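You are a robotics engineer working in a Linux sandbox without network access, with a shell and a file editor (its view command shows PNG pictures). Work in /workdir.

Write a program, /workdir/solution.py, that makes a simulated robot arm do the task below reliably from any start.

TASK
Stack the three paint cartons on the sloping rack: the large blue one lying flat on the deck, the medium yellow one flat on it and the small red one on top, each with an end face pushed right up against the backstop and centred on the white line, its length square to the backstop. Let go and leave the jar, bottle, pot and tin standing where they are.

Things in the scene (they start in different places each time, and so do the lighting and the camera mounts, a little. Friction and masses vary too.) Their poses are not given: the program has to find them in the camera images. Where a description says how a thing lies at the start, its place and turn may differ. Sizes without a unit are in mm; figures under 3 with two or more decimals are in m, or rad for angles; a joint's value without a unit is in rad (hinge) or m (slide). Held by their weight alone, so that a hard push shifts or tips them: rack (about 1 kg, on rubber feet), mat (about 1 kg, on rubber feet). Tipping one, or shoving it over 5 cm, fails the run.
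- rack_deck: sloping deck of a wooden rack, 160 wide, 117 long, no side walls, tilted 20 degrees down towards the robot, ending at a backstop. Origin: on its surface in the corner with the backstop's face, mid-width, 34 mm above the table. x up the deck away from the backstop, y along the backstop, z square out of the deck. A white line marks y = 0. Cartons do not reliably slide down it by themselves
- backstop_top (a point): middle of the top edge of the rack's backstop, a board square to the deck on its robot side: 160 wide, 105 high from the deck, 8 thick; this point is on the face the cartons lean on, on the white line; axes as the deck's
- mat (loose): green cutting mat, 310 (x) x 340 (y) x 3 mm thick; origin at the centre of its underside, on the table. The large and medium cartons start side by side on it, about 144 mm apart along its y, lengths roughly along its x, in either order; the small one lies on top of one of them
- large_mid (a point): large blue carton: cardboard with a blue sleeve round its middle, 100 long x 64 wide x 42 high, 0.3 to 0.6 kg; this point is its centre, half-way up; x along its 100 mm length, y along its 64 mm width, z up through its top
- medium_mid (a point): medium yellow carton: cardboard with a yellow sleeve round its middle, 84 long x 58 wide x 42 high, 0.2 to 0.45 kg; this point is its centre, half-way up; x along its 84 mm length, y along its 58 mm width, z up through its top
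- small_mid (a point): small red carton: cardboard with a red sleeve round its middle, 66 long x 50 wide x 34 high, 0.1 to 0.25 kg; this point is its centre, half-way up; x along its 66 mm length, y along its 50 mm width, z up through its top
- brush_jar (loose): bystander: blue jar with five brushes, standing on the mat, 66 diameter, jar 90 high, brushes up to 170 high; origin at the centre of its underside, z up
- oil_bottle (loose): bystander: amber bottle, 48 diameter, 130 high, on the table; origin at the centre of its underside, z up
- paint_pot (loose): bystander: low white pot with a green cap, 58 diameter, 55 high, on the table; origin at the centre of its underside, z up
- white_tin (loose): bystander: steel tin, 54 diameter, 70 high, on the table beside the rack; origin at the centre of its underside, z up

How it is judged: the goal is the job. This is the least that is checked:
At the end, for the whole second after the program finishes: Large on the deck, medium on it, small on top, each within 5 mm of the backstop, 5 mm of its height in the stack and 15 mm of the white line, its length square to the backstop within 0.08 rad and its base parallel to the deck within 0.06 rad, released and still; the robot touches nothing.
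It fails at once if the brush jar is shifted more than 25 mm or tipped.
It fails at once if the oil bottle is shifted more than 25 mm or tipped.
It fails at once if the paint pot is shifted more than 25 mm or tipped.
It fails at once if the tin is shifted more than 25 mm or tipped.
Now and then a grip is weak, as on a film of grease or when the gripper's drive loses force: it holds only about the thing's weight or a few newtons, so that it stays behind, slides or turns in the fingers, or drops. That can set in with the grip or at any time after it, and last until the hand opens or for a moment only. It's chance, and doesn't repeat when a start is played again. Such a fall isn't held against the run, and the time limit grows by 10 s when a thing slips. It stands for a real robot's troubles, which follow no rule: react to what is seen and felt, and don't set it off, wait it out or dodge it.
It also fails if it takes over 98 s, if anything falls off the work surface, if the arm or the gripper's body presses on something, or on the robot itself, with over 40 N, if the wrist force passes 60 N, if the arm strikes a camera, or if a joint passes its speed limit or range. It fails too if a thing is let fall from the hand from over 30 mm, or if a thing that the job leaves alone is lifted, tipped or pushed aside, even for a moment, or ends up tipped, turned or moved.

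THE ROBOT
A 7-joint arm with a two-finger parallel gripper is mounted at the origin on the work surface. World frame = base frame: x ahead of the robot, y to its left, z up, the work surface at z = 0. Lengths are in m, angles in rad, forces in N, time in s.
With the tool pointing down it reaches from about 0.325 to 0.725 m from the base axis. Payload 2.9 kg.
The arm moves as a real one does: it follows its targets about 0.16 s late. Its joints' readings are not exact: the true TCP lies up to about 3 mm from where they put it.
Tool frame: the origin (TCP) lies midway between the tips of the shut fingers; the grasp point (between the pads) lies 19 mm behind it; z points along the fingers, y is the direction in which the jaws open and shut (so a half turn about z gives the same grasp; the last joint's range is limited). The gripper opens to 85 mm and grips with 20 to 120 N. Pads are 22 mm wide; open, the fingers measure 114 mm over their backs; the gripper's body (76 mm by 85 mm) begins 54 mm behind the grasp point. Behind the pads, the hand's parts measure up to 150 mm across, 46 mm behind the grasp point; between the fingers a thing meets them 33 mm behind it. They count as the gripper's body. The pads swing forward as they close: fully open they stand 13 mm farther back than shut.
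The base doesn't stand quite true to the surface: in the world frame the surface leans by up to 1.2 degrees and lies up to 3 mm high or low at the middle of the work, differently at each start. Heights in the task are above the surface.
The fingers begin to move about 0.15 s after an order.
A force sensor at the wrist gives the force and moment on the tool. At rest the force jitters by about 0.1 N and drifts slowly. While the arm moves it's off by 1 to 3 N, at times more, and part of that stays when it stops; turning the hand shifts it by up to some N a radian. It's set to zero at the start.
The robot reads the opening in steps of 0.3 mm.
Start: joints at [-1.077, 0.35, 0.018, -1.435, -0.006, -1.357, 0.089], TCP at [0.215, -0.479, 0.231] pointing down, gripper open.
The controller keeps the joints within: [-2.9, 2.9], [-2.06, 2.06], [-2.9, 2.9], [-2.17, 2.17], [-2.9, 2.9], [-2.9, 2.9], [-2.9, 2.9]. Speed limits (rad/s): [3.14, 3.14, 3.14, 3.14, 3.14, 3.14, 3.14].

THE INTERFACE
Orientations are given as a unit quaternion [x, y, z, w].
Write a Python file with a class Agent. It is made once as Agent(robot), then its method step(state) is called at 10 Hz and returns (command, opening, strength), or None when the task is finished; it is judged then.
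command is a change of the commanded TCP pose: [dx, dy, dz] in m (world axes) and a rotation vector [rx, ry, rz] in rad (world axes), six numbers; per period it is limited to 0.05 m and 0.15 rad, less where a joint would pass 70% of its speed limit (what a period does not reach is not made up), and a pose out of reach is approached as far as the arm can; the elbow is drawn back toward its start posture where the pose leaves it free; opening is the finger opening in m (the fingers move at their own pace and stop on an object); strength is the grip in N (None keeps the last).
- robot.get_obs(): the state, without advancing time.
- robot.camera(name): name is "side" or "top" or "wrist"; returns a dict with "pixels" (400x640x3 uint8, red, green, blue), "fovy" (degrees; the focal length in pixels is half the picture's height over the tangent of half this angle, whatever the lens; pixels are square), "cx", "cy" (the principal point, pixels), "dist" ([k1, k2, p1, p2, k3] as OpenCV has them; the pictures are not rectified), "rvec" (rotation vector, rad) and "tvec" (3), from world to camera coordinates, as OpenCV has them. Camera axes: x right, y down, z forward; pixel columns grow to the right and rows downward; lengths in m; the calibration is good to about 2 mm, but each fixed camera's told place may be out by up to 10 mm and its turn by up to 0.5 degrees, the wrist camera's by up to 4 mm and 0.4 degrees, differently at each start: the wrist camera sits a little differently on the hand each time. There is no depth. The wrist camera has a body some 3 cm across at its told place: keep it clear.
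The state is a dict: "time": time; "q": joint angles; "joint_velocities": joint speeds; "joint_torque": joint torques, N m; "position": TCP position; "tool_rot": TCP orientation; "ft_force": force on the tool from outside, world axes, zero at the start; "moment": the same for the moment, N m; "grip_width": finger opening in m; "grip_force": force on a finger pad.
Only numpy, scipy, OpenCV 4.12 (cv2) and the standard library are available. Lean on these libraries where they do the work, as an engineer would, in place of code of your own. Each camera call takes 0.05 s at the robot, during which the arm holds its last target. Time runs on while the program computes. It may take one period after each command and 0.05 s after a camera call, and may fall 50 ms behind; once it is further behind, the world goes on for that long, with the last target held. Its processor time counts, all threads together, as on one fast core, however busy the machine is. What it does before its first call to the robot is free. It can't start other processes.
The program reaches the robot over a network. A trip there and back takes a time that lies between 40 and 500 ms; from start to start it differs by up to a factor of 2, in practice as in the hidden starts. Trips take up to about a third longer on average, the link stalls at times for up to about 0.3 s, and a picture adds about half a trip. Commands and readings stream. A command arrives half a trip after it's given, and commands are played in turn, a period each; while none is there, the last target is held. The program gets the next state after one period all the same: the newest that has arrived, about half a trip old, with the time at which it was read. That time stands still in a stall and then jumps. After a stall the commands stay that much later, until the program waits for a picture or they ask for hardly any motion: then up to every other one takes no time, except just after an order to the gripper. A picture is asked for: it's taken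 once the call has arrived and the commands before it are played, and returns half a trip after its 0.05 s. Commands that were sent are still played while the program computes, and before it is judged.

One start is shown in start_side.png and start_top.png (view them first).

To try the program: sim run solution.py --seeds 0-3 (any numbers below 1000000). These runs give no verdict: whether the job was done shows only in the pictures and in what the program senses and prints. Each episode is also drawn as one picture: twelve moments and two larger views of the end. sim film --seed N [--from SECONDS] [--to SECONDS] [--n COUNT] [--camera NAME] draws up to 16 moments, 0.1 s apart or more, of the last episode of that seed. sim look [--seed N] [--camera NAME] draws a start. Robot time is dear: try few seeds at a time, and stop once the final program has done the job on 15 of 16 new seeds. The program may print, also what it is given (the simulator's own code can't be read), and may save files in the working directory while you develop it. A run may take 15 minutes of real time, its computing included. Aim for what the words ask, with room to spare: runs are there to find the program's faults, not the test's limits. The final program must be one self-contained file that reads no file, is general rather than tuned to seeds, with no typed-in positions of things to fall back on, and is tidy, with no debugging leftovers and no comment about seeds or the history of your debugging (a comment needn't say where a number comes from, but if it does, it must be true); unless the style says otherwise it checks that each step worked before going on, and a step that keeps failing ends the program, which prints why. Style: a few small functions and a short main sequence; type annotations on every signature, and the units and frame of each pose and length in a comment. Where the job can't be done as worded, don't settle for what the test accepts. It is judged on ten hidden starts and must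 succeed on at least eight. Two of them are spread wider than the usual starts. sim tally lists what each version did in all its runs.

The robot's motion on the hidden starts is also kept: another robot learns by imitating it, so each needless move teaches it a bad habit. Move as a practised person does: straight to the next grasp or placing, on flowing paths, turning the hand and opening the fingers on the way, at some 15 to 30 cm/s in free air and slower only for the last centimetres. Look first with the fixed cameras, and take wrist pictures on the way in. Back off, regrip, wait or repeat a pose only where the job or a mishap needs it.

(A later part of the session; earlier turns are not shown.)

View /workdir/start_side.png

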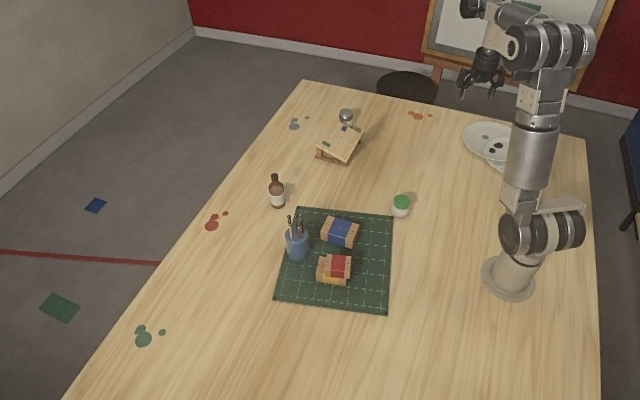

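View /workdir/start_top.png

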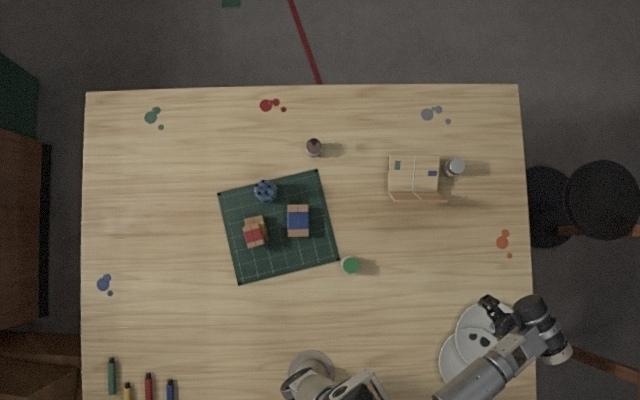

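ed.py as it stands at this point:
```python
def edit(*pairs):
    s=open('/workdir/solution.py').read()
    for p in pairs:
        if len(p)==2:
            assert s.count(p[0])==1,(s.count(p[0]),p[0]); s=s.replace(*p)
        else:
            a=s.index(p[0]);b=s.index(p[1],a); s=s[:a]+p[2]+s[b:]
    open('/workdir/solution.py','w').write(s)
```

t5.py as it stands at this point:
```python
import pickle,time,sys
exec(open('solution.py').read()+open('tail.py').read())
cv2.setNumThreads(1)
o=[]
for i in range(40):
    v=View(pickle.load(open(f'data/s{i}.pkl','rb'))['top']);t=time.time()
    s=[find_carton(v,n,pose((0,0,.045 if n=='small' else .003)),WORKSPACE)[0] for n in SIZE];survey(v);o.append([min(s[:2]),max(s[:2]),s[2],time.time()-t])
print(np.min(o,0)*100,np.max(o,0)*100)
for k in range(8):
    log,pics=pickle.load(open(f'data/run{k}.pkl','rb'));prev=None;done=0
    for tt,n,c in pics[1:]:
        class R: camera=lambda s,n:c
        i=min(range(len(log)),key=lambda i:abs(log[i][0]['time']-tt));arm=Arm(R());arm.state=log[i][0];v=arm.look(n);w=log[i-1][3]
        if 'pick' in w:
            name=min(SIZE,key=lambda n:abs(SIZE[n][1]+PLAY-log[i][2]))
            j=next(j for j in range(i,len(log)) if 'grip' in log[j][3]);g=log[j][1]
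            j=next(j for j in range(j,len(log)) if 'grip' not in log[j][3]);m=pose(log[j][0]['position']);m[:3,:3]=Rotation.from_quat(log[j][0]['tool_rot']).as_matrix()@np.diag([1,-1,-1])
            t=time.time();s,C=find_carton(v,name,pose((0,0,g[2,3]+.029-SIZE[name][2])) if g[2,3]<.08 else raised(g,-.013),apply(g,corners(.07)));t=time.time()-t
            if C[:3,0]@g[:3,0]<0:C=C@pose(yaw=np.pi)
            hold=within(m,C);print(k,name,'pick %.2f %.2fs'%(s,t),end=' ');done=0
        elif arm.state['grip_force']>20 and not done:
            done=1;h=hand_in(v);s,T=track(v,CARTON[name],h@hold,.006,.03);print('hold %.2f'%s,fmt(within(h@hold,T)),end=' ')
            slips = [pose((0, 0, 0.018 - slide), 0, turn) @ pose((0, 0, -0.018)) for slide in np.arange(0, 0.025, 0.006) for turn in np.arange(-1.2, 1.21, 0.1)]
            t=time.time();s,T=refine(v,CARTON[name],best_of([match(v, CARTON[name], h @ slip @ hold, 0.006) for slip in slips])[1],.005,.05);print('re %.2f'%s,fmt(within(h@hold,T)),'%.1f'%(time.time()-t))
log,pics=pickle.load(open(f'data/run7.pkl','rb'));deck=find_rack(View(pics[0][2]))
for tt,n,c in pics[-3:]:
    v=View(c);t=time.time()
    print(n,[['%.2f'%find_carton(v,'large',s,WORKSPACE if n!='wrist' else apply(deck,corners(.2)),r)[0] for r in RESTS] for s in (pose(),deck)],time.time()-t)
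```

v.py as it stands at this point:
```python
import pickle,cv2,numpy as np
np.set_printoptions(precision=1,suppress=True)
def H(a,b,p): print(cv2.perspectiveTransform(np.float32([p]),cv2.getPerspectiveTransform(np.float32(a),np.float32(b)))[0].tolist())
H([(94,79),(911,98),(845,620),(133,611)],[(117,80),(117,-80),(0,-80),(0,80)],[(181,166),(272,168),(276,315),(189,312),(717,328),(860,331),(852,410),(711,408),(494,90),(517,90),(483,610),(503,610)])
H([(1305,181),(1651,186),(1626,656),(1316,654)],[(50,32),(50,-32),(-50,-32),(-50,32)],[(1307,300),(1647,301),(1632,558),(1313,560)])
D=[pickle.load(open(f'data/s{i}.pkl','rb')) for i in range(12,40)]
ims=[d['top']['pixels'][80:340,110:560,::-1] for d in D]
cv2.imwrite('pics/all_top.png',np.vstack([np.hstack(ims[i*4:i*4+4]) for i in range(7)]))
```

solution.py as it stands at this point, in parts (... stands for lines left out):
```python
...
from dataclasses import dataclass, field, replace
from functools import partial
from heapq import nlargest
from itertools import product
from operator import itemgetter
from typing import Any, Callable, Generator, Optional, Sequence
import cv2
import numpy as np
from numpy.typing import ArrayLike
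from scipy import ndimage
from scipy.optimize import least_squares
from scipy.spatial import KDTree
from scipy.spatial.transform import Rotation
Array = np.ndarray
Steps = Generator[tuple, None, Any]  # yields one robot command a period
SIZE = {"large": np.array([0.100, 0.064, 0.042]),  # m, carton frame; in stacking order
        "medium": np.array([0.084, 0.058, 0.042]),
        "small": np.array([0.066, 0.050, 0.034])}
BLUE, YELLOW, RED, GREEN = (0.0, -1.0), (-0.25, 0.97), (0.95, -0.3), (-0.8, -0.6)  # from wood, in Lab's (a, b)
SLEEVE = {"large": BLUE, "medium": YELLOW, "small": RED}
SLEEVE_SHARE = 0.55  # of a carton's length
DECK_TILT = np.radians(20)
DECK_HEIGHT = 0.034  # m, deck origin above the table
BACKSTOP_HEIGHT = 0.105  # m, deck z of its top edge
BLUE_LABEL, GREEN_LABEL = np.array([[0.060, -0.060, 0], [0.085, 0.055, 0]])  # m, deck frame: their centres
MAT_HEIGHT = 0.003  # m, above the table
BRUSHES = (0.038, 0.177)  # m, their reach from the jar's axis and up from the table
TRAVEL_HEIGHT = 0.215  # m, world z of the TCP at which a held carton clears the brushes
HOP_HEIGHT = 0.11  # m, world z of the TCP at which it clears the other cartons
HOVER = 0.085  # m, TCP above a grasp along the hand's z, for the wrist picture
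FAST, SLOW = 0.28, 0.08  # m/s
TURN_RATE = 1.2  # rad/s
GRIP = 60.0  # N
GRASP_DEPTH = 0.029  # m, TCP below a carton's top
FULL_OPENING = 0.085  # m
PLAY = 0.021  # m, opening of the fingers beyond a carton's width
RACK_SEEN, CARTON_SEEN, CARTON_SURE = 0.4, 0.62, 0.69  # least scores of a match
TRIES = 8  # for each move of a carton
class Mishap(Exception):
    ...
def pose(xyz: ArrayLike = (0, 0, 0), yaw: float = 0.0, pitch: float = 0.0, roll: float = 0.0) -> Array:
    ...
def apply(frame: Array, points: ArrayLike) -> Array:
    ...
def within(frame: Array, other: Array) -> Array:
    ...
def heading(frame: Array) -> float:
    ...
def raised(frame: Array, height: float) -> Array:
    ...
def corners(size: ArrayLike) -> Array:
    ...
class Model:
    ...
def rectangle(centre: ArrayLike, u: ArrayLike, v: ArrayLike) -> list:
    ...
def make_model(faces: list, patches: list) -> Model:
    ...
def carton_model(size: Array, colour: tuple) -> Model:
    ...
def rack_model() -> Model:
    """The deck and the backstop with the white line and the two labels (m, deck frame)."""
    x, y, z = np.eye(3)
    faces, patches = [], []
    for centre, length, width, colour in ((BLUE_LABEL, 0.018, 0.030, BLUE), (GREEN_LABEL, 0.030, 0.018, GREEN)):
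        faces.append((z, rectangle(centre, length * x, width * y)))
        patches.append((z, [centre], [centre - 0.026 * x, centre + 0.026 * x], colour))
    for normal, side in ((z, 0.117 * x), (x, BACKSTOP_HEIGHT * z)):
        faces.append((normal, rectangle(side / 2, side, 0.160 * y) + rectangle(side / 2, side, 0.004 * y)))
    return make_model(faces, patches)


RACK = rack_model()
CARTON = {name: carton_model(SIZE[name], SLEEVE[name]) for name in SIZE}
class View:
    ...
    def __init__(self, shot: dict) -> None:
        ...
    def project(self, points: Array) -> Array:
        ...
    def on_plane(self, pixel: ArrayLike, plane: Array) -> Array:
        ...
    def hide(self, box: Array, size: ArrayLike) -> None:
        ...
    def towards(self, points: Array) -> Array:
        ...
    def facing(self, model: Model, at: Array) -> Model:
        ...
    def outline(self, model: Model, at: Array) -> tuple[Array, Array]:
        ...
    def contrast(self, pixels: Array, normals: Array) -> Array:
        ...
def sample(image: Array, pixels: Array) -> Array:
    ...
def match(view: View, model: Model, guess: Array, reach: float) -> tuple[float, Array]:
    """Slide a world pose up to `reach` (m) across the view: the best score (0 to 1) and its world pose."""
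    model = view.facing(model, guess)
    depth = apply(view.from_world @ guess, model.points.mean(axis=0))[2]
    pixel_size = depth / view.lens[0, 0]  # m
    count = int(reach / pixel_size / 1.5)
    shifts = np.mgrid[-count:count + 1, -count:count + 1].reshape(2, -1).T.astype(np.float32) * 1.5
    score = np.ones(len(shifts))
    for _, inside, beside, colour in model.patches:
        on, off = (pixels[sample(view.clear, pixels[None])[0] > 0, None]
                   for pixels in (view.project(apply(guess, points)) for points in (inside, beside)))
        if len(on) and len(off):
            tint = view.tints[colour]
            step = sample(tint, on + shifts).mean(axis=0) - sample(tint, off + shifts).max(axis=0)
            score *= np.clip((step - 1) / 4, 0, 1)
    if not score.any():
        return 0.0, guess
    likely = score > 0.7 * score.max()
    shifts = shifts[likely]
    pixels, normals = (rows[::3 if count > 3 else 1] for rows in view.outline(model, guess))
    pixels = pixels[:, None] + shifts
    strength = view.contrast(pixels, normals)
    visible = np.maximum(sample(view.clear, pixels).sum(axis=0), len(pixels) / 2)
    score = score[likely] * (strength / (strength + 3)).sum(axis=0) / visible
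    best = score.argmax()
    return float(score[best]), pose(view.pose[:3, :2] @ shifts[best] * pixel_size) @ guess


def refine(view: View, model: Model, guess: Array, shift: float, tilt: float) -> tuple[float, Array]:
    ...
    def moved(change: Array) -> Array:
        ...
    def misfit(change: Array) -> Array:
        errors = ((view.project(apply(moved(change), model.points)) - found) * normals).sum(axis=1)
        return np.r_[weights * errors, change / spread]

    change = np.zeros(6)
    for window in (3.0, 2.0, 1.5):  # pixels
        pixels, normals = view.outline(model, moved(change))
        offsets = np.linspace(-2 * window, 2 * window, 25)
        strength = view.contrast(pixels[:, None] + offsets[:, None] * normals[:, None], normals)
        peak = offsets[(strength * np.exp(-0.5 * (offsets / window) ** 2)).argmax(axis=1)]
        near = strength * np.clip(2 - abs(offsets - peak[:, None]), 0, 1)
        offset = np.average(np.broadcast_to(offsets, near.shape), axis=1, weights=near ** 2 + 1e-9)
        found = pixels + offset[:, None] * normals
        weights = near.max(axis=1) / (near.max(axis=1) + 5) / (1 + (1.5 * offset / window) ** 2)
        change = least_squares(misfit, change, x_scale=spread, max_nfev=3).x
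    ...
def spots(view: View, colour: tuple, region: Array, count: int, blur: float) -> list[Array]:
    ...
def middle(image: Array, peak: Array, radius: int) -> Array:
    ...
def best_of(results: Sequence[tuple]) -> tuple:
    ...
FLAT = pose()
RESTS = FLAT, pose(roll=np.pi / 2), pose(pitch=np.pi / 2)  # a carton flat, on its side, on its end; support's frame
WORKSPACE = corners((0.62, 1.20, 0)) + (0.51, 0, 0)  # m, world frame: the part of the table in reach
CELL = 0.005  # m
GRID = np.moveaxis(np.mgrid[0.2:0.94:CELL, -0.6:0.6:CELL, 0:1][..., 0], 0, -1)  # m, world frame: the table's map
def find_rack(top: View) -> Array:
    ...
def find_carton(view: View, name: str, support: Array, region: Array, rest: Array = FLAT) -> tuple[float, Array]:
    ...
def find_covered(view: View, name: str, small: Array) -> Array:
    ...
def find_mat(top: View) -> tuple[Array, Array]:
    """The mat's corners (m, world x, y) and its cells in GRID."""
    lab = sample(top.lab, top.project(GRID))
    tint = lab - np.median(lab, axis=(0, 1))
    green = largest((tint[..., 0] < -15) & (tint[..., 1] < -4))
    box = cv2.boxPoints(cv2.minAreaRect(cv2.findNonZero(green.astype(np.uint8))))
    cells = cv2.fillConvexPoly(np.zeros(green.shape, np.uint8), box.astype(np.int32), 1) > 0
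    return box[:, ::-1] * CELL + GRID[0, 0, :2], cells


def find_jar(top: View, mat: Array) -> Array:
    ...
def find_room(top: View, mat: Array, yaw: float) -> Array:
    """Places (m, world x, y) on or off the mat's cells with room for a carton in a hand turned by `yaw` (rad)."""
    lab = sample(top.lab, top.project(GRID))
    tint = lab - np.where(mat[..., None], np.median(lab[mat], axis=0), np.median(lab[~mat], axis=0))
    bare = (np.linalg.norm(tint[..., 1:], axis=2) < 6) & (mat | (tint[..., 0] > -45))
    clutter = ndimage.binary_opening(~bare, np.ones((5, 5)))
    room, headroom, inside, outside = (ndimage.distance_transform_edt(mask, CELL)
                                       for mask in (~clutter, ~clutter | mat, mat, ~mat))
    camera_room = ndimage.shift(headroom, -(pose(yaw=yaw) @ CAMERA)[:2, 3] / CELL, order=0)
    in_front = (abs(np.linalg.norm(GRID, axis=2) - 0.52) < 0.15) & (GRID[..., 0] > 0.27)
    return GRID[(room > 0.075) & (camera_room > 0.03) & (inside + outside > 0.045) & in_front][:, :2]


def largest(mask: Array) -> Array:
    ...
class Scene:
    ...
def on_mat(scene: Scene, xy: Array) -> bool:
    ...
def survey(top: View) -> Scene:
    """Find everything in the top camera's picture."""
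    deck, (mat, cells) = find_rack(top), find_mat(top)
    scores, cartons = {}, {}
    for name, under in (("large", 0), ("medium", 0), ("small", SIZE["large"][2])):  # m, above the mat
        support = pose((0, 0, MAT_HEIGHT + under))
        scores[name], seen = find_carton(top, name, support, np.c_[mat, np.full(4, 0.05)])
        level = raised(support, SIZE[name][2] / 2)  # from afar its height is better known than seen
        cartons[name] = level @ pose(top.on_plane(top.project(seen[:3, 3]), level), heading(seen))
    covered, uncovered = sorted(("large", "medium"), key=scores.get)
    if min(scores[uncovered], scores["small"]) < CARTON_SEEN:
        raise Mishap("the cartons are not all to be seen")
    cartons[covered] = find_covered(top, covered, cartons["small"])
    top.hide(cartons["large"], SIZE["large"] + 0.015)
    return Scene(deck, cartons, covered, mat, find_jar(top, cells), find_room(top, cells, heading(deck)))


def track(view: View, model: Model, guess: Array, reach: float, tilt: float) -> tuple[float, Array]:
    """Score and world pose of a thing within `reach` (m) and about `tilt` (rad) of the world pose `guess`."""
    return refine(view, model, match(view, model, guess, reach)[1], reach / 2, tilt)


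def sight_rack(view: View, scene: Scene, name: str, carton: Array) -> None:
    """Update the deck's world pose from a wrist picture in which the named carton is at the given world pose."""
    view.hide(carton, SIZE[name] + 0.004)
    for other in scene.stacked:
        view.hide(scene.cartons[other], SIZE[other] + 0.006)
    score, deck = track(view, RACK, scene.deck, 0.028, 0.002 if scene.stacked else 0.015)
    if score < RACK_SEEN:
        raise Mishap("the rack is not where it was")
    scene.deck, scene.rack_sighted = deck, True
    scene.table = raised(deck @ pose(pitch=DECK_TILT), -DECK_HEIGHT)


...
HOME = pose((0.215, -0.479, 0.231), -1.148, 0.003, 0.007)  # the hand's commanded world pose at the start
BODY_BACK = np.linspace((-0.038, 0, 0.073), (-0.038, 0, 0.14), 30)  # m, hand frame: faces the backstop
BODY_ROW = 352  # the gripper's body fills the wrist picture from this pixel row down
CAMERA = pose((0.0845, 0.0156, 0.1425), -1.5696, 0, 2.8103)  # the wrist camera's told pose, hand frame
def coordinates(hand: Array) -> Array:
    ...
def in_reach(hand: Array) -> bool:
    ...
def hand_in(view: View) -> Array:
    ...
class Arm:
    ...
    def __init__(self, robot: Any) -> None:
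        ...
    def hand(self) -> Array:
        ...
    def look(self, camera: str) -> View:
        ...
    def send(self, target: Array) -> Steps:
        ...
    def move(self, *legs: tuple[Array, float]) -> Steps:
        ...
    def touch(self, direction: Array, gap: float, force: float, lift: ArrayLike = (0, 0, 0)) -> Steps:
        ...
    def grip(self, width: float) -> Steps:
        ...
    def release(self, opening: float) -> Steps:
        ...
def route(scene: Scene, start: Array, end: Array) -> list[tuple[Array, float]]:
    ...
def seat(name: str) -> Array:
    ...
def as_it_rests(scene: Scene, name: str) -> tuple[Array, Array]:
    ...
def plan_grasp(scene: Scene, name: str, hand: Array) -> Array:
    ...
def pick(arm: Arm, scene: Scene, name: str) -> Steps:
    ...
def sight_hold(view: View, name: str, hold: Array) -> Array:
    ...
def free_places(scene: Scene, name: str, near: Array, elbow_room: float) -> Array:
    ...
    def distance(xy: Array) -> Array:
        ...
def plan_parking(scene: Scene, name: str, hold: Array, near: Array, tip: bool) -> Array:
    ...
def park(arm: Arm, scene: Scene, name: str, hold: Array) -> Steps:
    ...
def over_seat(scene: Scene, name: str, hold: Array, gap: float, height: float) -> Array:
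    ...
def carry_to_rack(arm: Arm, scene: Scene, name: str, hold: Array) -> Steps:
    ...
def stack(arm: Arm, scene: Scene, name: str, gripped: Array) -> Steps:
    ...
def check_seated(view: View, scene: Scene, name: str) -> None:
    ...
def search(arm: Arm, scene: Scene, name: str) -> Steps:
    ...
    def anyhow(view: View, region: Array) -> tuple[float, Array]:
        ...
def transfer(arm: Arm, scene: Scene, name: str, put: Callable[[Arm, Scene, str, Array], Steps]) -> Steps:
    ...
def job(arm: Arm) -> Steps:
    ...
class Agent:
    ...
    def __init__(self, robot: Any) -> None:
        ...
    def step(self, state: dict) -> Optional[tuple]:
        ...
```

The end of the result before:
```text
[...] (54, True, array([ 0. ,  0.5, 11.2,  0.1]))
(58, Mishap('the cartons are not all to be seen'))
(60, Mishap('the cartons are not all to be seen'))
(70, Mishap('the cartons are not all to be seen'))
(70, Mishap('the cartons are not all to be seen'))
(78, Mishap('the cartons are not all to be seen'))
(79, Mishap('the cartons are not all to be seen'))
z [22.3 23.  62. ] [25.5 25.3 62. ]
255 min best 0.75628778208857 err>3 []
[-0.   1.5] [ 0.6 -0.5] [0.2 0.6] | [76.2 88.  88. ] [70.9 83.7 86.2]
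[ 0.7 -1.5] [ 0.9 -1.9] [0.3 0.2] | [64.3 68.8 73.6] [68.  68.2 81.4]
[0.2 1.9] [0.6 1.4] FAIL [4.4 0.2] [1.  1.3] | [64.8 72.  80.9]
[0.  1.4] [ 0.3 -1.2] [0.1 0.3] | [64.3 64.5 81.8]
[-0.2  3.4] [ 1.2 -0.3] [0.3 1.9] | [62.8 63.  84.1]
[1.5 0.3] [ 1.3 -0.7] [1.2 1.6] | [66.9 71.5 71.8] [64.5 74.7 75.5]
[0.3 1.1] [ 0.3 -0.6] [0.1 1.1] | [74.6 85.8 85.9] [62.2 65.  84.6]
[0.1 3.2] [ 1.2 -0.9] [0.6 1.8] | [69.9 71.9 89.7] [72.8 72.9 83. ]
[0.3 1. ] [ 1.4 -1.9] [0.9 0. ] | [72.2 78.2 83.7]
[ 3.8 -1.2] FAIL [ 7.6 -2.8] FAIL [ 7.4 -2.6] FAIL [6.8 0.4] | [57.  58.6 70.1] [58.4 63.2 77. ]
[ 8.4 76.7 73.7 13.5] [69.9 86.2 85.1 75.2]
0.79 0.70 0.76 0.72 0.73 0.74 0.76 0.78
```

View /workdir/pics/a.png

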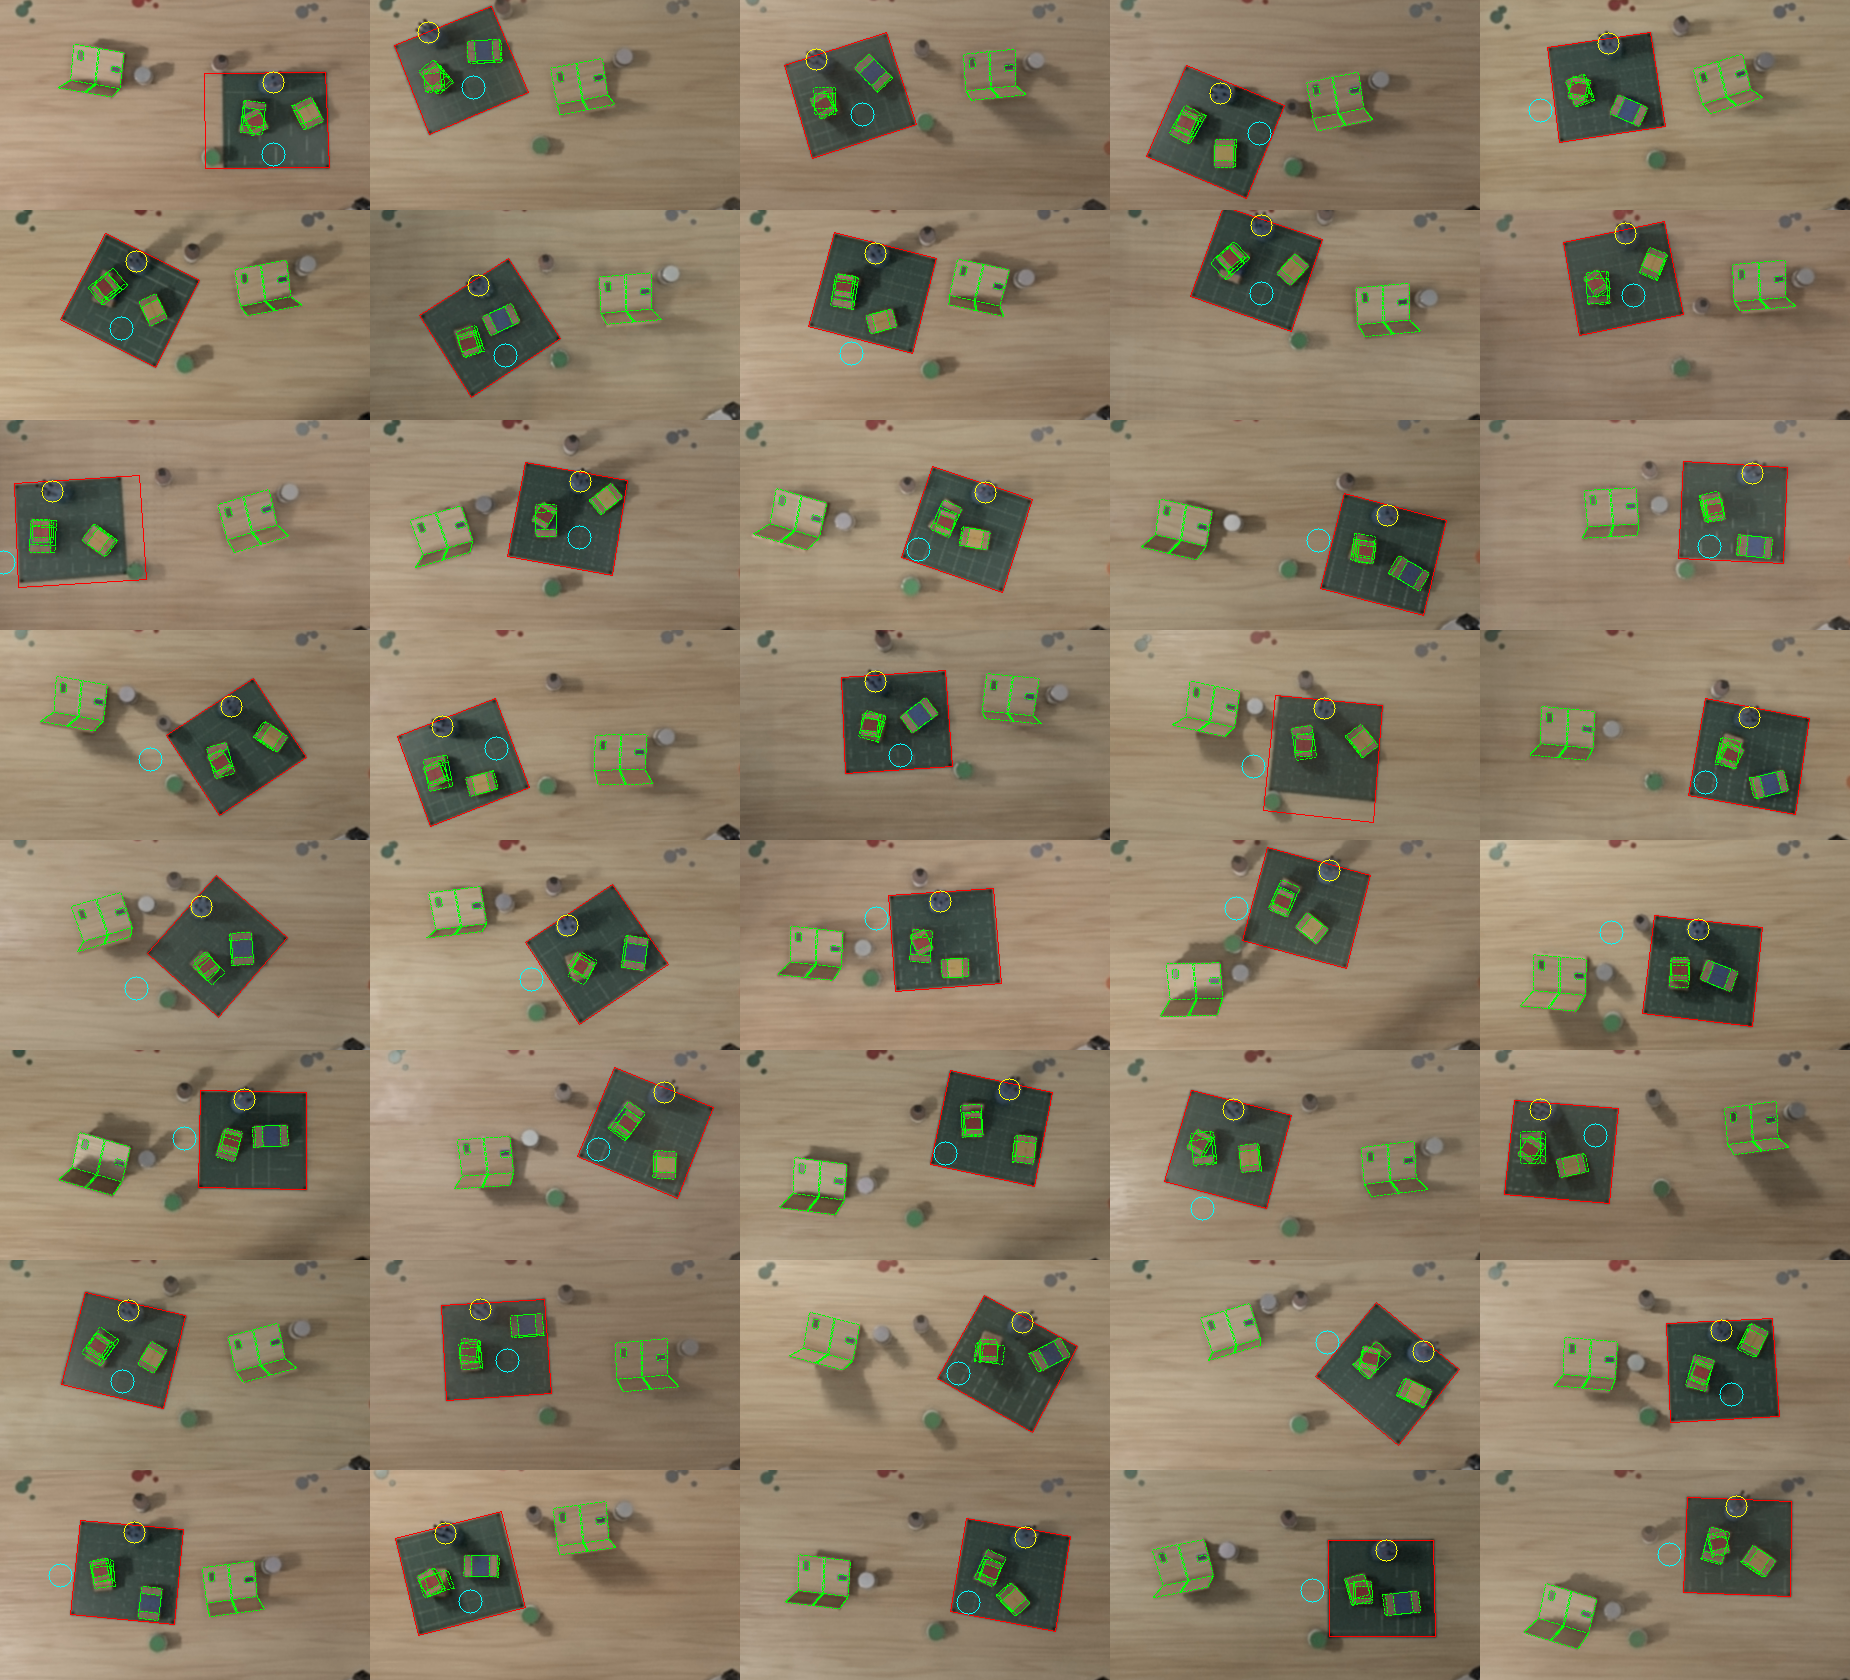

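```bash
cd /workdir; export OMP_NUM_THREADS=1
cat > t10.py <<'E'
import pickle,time
exec(open('solution.py').read().replace("print(","(")+open('tail.py').read())
cv2.setNumThreads(1)
def one(k):
    log,pics=pickle.load(open(f'data/run{k}.pkl','rb'));s0=survey(View(pics[0][2]));rng=np.random.default_rng(k);res=[];T=0
    for rep in range(6):
        sc=replace(s0,deck=pose(rng.uniform(-1,1,3)*(.006,.006,.008))@s0.deck@pose((0,0,0),*rng.normal(0,.012,3)),cartons=dict(s0.cartons),stacked=[]);o=[]
        for tt,n,c in pics[1:]:
            if n!='wrist':continue
            class R: camera=lambda s,n:c
            i=max(i for i in range(len(log)) if log[i][0]['time']==tt);arm=Arm(R());st=log[i][0];w=log[i-2][3]
            name=min(SIZE,key=lambda n:abs(SIZE[n][1]+PLAY-log[i-2][2]));t=time.time()
            if 'stack' in w and not sc.rack_sighted:
                v=arm.look(n);sight_rack(v,sc,'large',hand_in(v)@pose((-.002,0,.008)));o+=list(fmt(sc.deck)[[0,2]])
            elif 'stack' in w and st['grip_force']<5:
                sc.stacked=list(SIZE)[:list(SIZE).index(name)]
                try: check_seated(arm.look(n),sc,name)
                except Mishap: pass
                o.append(fmt(within(sc.deck@seat(name),sc.cartons[name]))[0])
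            T=max(T,time.time()-t)
        res.append(o)
    return k,np.median(res,0),np.ptp(res,axis=0),round(T,2)
from multiprocessing import Pool
for r in Pool(4).map(one,[*range(4,14),26,33,38]):print(*r)
E
python3 t10.py; python3 - <<'E'
from ed import edit
edit(("rectangle(centre, length * x, width * y)))","3 * rectangle(centre, length * x, width * y)))  # these edges must outweigh the grain"),
("    return refine(view, model, match(view, model, guess, reach)[1], reach / 2, tilt)\n",'''    starts = [match(view, model, pose(nearer * view.towards(guess[:3, 3])) @ guess, reach)[1]
              for nearer in (-reach / 3, 0, reach / 3)]
    best = best_of([refine(view, model, start, reach / 3, tilt) for start in starts])[1]
    return refine(view, model, best, reach / 2, tilt / 2)
'''),
("    green = largest((tint[..., 0] < -15) & (tint[..., 1] < -4))\n","    green = ndimage.binary_fill_holes((tint[..., 0] < -15) & (tint[..., 1] < -3))\n    green = largest(ndimage.binary_opening(green, iterations=8))  # without the pot, should it stand close by\n"),
("np.clip((step - 1) / 4, 0, 1)","np.clip((step - 0.5) / 3, 0, 1)"))
E
echo; python3 t10.py; python3 t9.py; python3 t7.py | sed -n '1p;$p'; python3 t5.py 2>&1| grep -o '[a-z]* pick [0-9.]* [0-9.]*s hold [^]]*]' | paste - -
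```

```text
4 [470.8  34.1  -0.    0.6   0.2] [1.6 6.2 0.3 0.4 0.7] 0.08
5 [430.9  38.5   0.7   0.7  -0. ] [1.5 7.5 3.  3.3 6.1] 0.06
6 [478.2  34.2   0.1   0.5   4.3   0.9] [5.4 6.8 0.8 0.  0.3 0.3] 0.07
7 [377.9  38.4   0.    0.3   0.1] [0.1 1.6 0.  0.  0. ] 0.06
8 [465.6  32.3  -0.1   1.2   0.3] [0.3 4.1 0.3 0.1 0.2] 0.07
9 [531.7  33.1   1.    2.6   2.1] [ 2.3 13.2  2.3  3.6  5.8] 0.06
10 [540.6  27.2   0.3   0.3   0.1] [0.2 1.1 0.  0.1 0.2] 0.05
11 [423.8  27.2   0.2   1.2   0.6] [ 0.3 13.4  2.5  4.3  4.5] 0.06
12 [490.7  34.8   0.2   1.2   0.5] [4.6 9.1 1.  1.8 2.5] 0.06
13 [524.2  35.8   1.3   2.5   1.4   1.2] [ 2.8 12.   5.   6.   3.9  4.4] 0.07
26 [404.2  30.8  -0.1   1.5   0.1] [2.2 7.7 0.9 0.9 0.7] 0.06
33 [414.9  34.4   0.4   0.5   0.4] [0.4 5.3 3.3 6.6 8.9] 0.07
38 [531.3  36.4   0.5   1.    0.9] [2.4 8.3 0.9 1.8 0.8] 0.06

4 [470.4  32.7  -0.1   0.6   0.2] [0.2 0.5 0.  0.  0. ] 0.18
5 [430.9  39.6   0.2   0.6   0.1] [0.2 0.8 0.4 1.4 2.1] 0.21
6 [478.   34.9   0.2   0.3   3.8   0.8] [0.1 0.4 0.1 0.1 0.2 0.3] 0.22
7 [377.9  38.8  -0.    0.3  -0. ] [0.  0.2 0.  0.  0.1] 0.18
8 [465.6  32.3  -0.1   1.1   0.2] [0.1 0.5 0.  0.  0. ] 0.16
9 [532.4  28.1   0.5   2.6   2.2] [0.6 3.  0.3 0.3 0.6] 0.16
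10 [540.5  26.9   0.2   0.3   0.1] [0.  0.1 0.  0.  0. ] 0.22
11 [423.7  26.8   0.2   1.1   0.4] [0.  0.1 0.  0.  0. ] 0.17
12 [490.4  34.2   0.    1.7   0.8] [1.5 9.2 0.2 1.  0.5] 0.18
13 [523.2  28.9   0.3   2.7   3.1   3. ] [0.4 2.3 0.9 3.6 3.8 5.1] 0.19
26 [403.6  29.1   0.3   1.   -0.3] [0.3 4.2 0.1 0.7 0.8] 0.17
33 [414.8  33.6   0.3   0.4   0.2] [0.2 1.1 0.  0.  0. ] 0.2
38 [531.3  35.5   0.6   1.4   1.6] [0.3 8.4 0.3 0.4 0.3] 0.18
(14, Mishap('the cartons are not all to be seen'))
(17, Mishap('the cartons are not all to be seen'))
(19, False, array([168.1,   0.1,   3.6,   0.3]))
(20, Mishap('the cartons are not all to be seen'))
(20, Mishap('the cartons are not all to be seen'))
(21, Mishap('the cartons are not all to be seen'))
(35, Mishap('the cartons are not all to be seen'))
(53, Mishap('the cartons are not all to be seen'))
(58, True, array([0. , 0.1, 9.4, 0.8]))
(58, Mishap('the cartons are not all to be seen'))
(60, Mishap('the cartons are not all to be seen'))
(78, Mishap('the cartons are not all to be seen'))
z [22.3 23.  62. ] [25.5 25.3 62. ]
255 min best 0.75628778208857 err>3 []
[13.3 76.7 73.7 13.5] [69.9 86.2 85.1 66.5]
large pick 0.88 0.20s hold 0.80 [ 0.1 -2.1 -0.1  0.5  0.2 -0.4]	medium pick 0.86 0.15s hold 0.79 [ 4.1 -1.8 -1.6  0.1  0.1  0.2]
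small pick 0.89 0.12s hold 0.82 [ 0.3 -1.6 -0.2 -0.   0.3  0.2]	large pick 0.85 0.12s hold 0.76 [ 0.4 -0.9 -0.3  0.3 -0.5 -0.4]
medium pick 0.87 0.10s hold 0.82 [-0.1 -0.3 -3.3  0.2 -1.6 -0.1]	small pick 0.83 0.09s hold 0.76 [-0.1  0.6  1.   0.2  1.7 -0.2]
large pick 0.90 0.16s hold 0.76 [ 1.2 -1.1  0.9  0.  -0.3  0.1]	medium pick 0.84 0.17s hold 0.76 [-0.6 -0.7 -0.8  0.1  0.9 -0.4]
small pick 0.87 0.12s hold 0.75 [ 0.3 -1.3 -1.   0.4 -0.5 -0.4]	large pick 0.86 0.17s hold 0.77 [ 1.2 -0.2  1.1 -0.7  0.4  1. ]
medium pick 0.83 0.17s hold 0.73 [-0.  -2.7 -0.4  0.7  0.6 -1.4]	small pick 0.83 0.12s hold 0.74 [ 1.2  0.  -0.9 -0.1 -0.6  0.9]
large pick 0.88 0.19s hold 0.80 [ 1.2 -1.5  1.4  0.6 -0.6 -1.2]	medium pick 0.84 0.17s hold 0.74 [ 0.5 -0.7 -0.4  1.   0.9 -0.8]
small pick 0.86 0.13s hold 0.77 [ 0.3 -1.1 -0.5  0.5  0.4 -0.2]	large pick 0.81 0.13s hold 0.72 [ 0.7 -1.2 -0.6  0.8 -0.5 -1.3]
medium pick 0.88 0.16s hold 0.74 [-1.  -1.  -1.9 -0.9 -0.8  0.4]	small pick 0.83 0.09s hold 0.73 [-0.  -1.3 -0.9  0.4 -0.4 -0.5]
large pick 0.91 0.12s hold 0.79 [-0.  -2.7  0.3  0.1  1.2 -0.7]	small pick 0.85 0.13s hold 0.72 [ 3.  -1.6 -8.  -1.7  0.5  0.4]
medium pick 0.84 0.17s hold 0.77 [-2.1 -2.6 -1.3 -0.7  2.9  0.3]	small pick 0.84 0.13s hold 0.78 [ 0.7 -3.  -0.8  0.5 -0.1  0.4]
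small pick 0.79 0.08s hold 0.79 [ 0.9 -2.7  1.4  0.4 -1.7 -0.6]	small pick 0.86 0.09s hold 0.00 [ 4.6  1.   1.2  0.4 -0.3  1. ]
large pick 0.87 0.12s hold 0.81 [ 0.5 -0.8  1.1  0.2 -0.3 -0.1]	medium pick 0.86 0.14s hold 0.79 [ 0.8  0.7 -0.5  0.4  2.  -0.6]
small pick 0.81 0.12s hold 0.79 [ 1.6  1.5  2.7  0.2 -0.7 -0.2]
```

```bash
cd /workdir; export OMP_NUM_THREADS=1; python3 - <<'E'
from ed import edit
edit(("    starts = [match(view, model, pose(nearer","def sight_rack",'''    for span in (reach, 0.4 * reach):
        starts = [match(view, model, pose(nearer * view.towards(guess[:3, 3])) @ guess, span)[1]
                  for nearer in (-span / 3, 0, span / 3)]
        score, guess = best_of([refine(view, model, start, reach / 2, tilt * span / reach) for start in starts])
    return score, guess


'''),
("    score, deck = track(view, RACK, scene.deck, 0.028, 0.002 if scene.stacked else 0.015)","    reach = 0.015 if scene.rack_sighted else 0.028  # m\n    score, deck = track(view, RACK, scene.deck, reach, 0.002 if scene.stacked else 0.015)"),
("max_nfev=3","max_nfev=2"))
E
python3 t10.py; sed 's/raise Mishap("the cartons are not all to be seen")/raise Mishap(scores,cv2.contourArea(np.float32(mat)))/' solution.py > s2.py; sed 's/solution.py/s2.py/' t9.py > t9b.py; python3 t9b.py
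```

```text
4 [470.4  32.8  -0.1   0.6   0.2] [0.2 0.2 0.  0.  0. ] 0.21
5 [430.9  39.3   0.3   1.    0.4] [0.1 0.3 0.  0.  0.1] 0.2
6 [478.1  34.6   0.2   0.4   4.3   0.9] [0.1 0.4 0.2 0.1 0.8 0.6] 0.2
7 [377.9  38.6  -0.    0.3  -0. ] [0.  0.2 0.  0.  0. ] 0.17
8 [465.6  32.3  -0.1   1.2   0.3] [0.2 0.7 0.  0.1 0.1] 0.16
9 [532.4  28.1   0.5   2.6   2.2] [0.6 3.6 0.6 1.1 1. ] 0.12
10 [540.5  26.9   0.3   0.3   0.1] [0.  0.1 0.  0.  0. ] 0.38
11 [423.7  26.8   0.3   1.1   0.5] [0.  0.2 0.  0.  0. ] 0.2
12 [490.2  34.5  -0.1   1.7   0.7] [1.3 8.  0.1 1.  0.5] 0.13
13 [523.1  28.8   0.3   2.5   2.4   2. ] [0.5 1.4 1.4 4.  5.2 4.8] 0.29
26 [403.7  30.1   0.3   1.2  -0.3] [0.3 2.  0.2 0.6 1.6] 0.2
33 [414.8  33.6   0.3   0.4   0.2] [0.2 1.1 0.  0.  0. ] 0.19
38 [531.2  35.1   0.6   2.    1.8] [0.3 8.  0.1 0.2 0.3] 0.19
(14, Mishap({'large': 0.0, 'medium': 0.13479023828643386, 'small': 0.008849657581509796}, 0.02767848818035512))
(17, Mishap({'large': 0.6071685215212265, 'medium': 0.8020275831222534, 'small': 0.5647486114501953}, 0.06989850968116512))
(19, False, array([168.6,   0.1,   3.6,   0.3]))
(20, Mishap({'large': 0.620450790614298, 'medium': 0.6427649361746651, 'small': 0.31678107678735384}, 0.04916626783686662))
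(20, Mishap({'large': 0.6138917060747539, 'medium': 0.6439513070242745, 'small': 0.003343450820830185}, 0.05772969939035233))
(21, Mishap({'large': 0.04966977218140439, 'medium': 0.0, 'small': 0.0}, 0.004750002926215968))
(35, Mishap({'large': 0.005918425762930009, 'medium': 0.0, 'small': 0.0}, 0.0191999979496007))
(53, Mishap({'large': 0.009944844763913442, 'medium': 0.0, 'small': 0.0}, 0.030762016294841432))
(58, True, array([0. , 0.1, 9.4, 0.9]))
(58, Mishap({'large': 0.5215582033482994, 'medium': 0.1178470263956805, 'small': 0.8091975620814732}, 0.10082498305263055))
(60, Mishap({'large': 0.0, 'medium': 0.0, 'small': 0.0564371742090327}, 0.006600001227669461))
(78, Mishap({'large': 0.0, 'medium': 0.0, 'small': 0.07003962116628568}, 0.008337499594688325))
z [22.3 23.  62. ] [25.5 25.4 62. ]
```

```bash
cd /workdir; export OMP_NUM_THREADS=1; python3 - <<'E'
from ed import edit
edit(("    lab = sample(top.lab, top.project(GRID))\n    tint = lab - np.median(lab, axis=(0, 1))","    green = largest(",'''    tint = sample(top.tints[GREEN], top.project(GRID))
    green = ndimage.binary_fill_holes(tint > np.percentile(tint, (50, 95)).mean())  # midway between wood and mat
'''))
E
sed 's/raise Mishap("the cartons are not all to be seen")/raise Mishap(scores,cv2.contourArea(np.float32(mat)))/' solution.py > s2.py; python3 t9b.py
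cat > t11.py <<'E'
import pickle
exec(open('solution.py').read()+open('tail.py').read())
S={n:[] for n in SIZE};A=[]
for i in range(80):
    c=pickle.load(open(f'data/s{i}.pkl','rb'))['top'];v=View(c);s=survey(v);A.append(cv2.contourArea(np.float32(s.mat))*1e3)
    for n in SIZE:
        if n!=s.covered:
            a,b=[sample(v.tints[SLEEVE[n]],v.project(apply(s.cartons[n],p))[None]) for p in CARTON[n].patches[0][1:3]];S[n].append(a.mean()-b.max())
            if len(v.facing(CARTON[n],s.cartons[n]).patches)>1: print(i,n,'side patch')
for n in S:print(n,np.sort(S[n])[:8])
print(np.sort(A))
ims=[]
for k in (12,38,13):
    log,pics=pickle.load(open(f'data/run{k}.pkl','rb'))
    for tt,n,c in pics[1:]:
        i=max(i for i in range(len(log)) if log[i][0]['time']==tt)
        if n=='wrist' and 'stack' in log[i-2][3]: ims.append(c['pixels'][...,::-1]);break
cv2.imwrite('pics/b.png',np.hstack(ims))
E
python3 t11.py
```

View /workdir/pics/b.png

```text
(58, True, array([0. , 0.1, 9.4, 0.9]))
(79, True, array([0.7, 0.4, 9.5, 0.6]))
z [22.3 23.  62. ] [25.5 25.4 62. ]
50 small side patch
large [18.4 25.9 27.1 27.8 27.9 28.1 28.3 29.3]
medium [ 8.4  8.4  9.4  9.7  9.9 10.3 10.3 10.5]
small [10.4 10.4 11.1 11.8 11.9 12.4 12.5 12.8]
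[103.  103.2 103.6 103.9 104.  104.1 104.3 104.7 104.8 104.9 105.3 105.4 105.5 105.5 105.7 105.8 105.8 105.8 105.8 105.9 106.  106.1 106.1 106.1 106.1 106.5 106.6 106.7 107.1 107.3 107.4 107.4 107.4
 107.7 107.7 107.7 107.7 107.7 107.8 107.8 107.8 107.9 107.9 107.9 108.  108.  108.3 108.3 108.4 108.4 108.6 108.7 108.7 108.8 108.8 108.8 109.  109.1 109.1 109.2 109.3 109.5 110.  110.1 110.2 110.5
 110.5 110.5 110.8 110.9 110.9 111.1 111.1 111.1 111.2 111.4 111.8 111.8 112.1 113.5]
```

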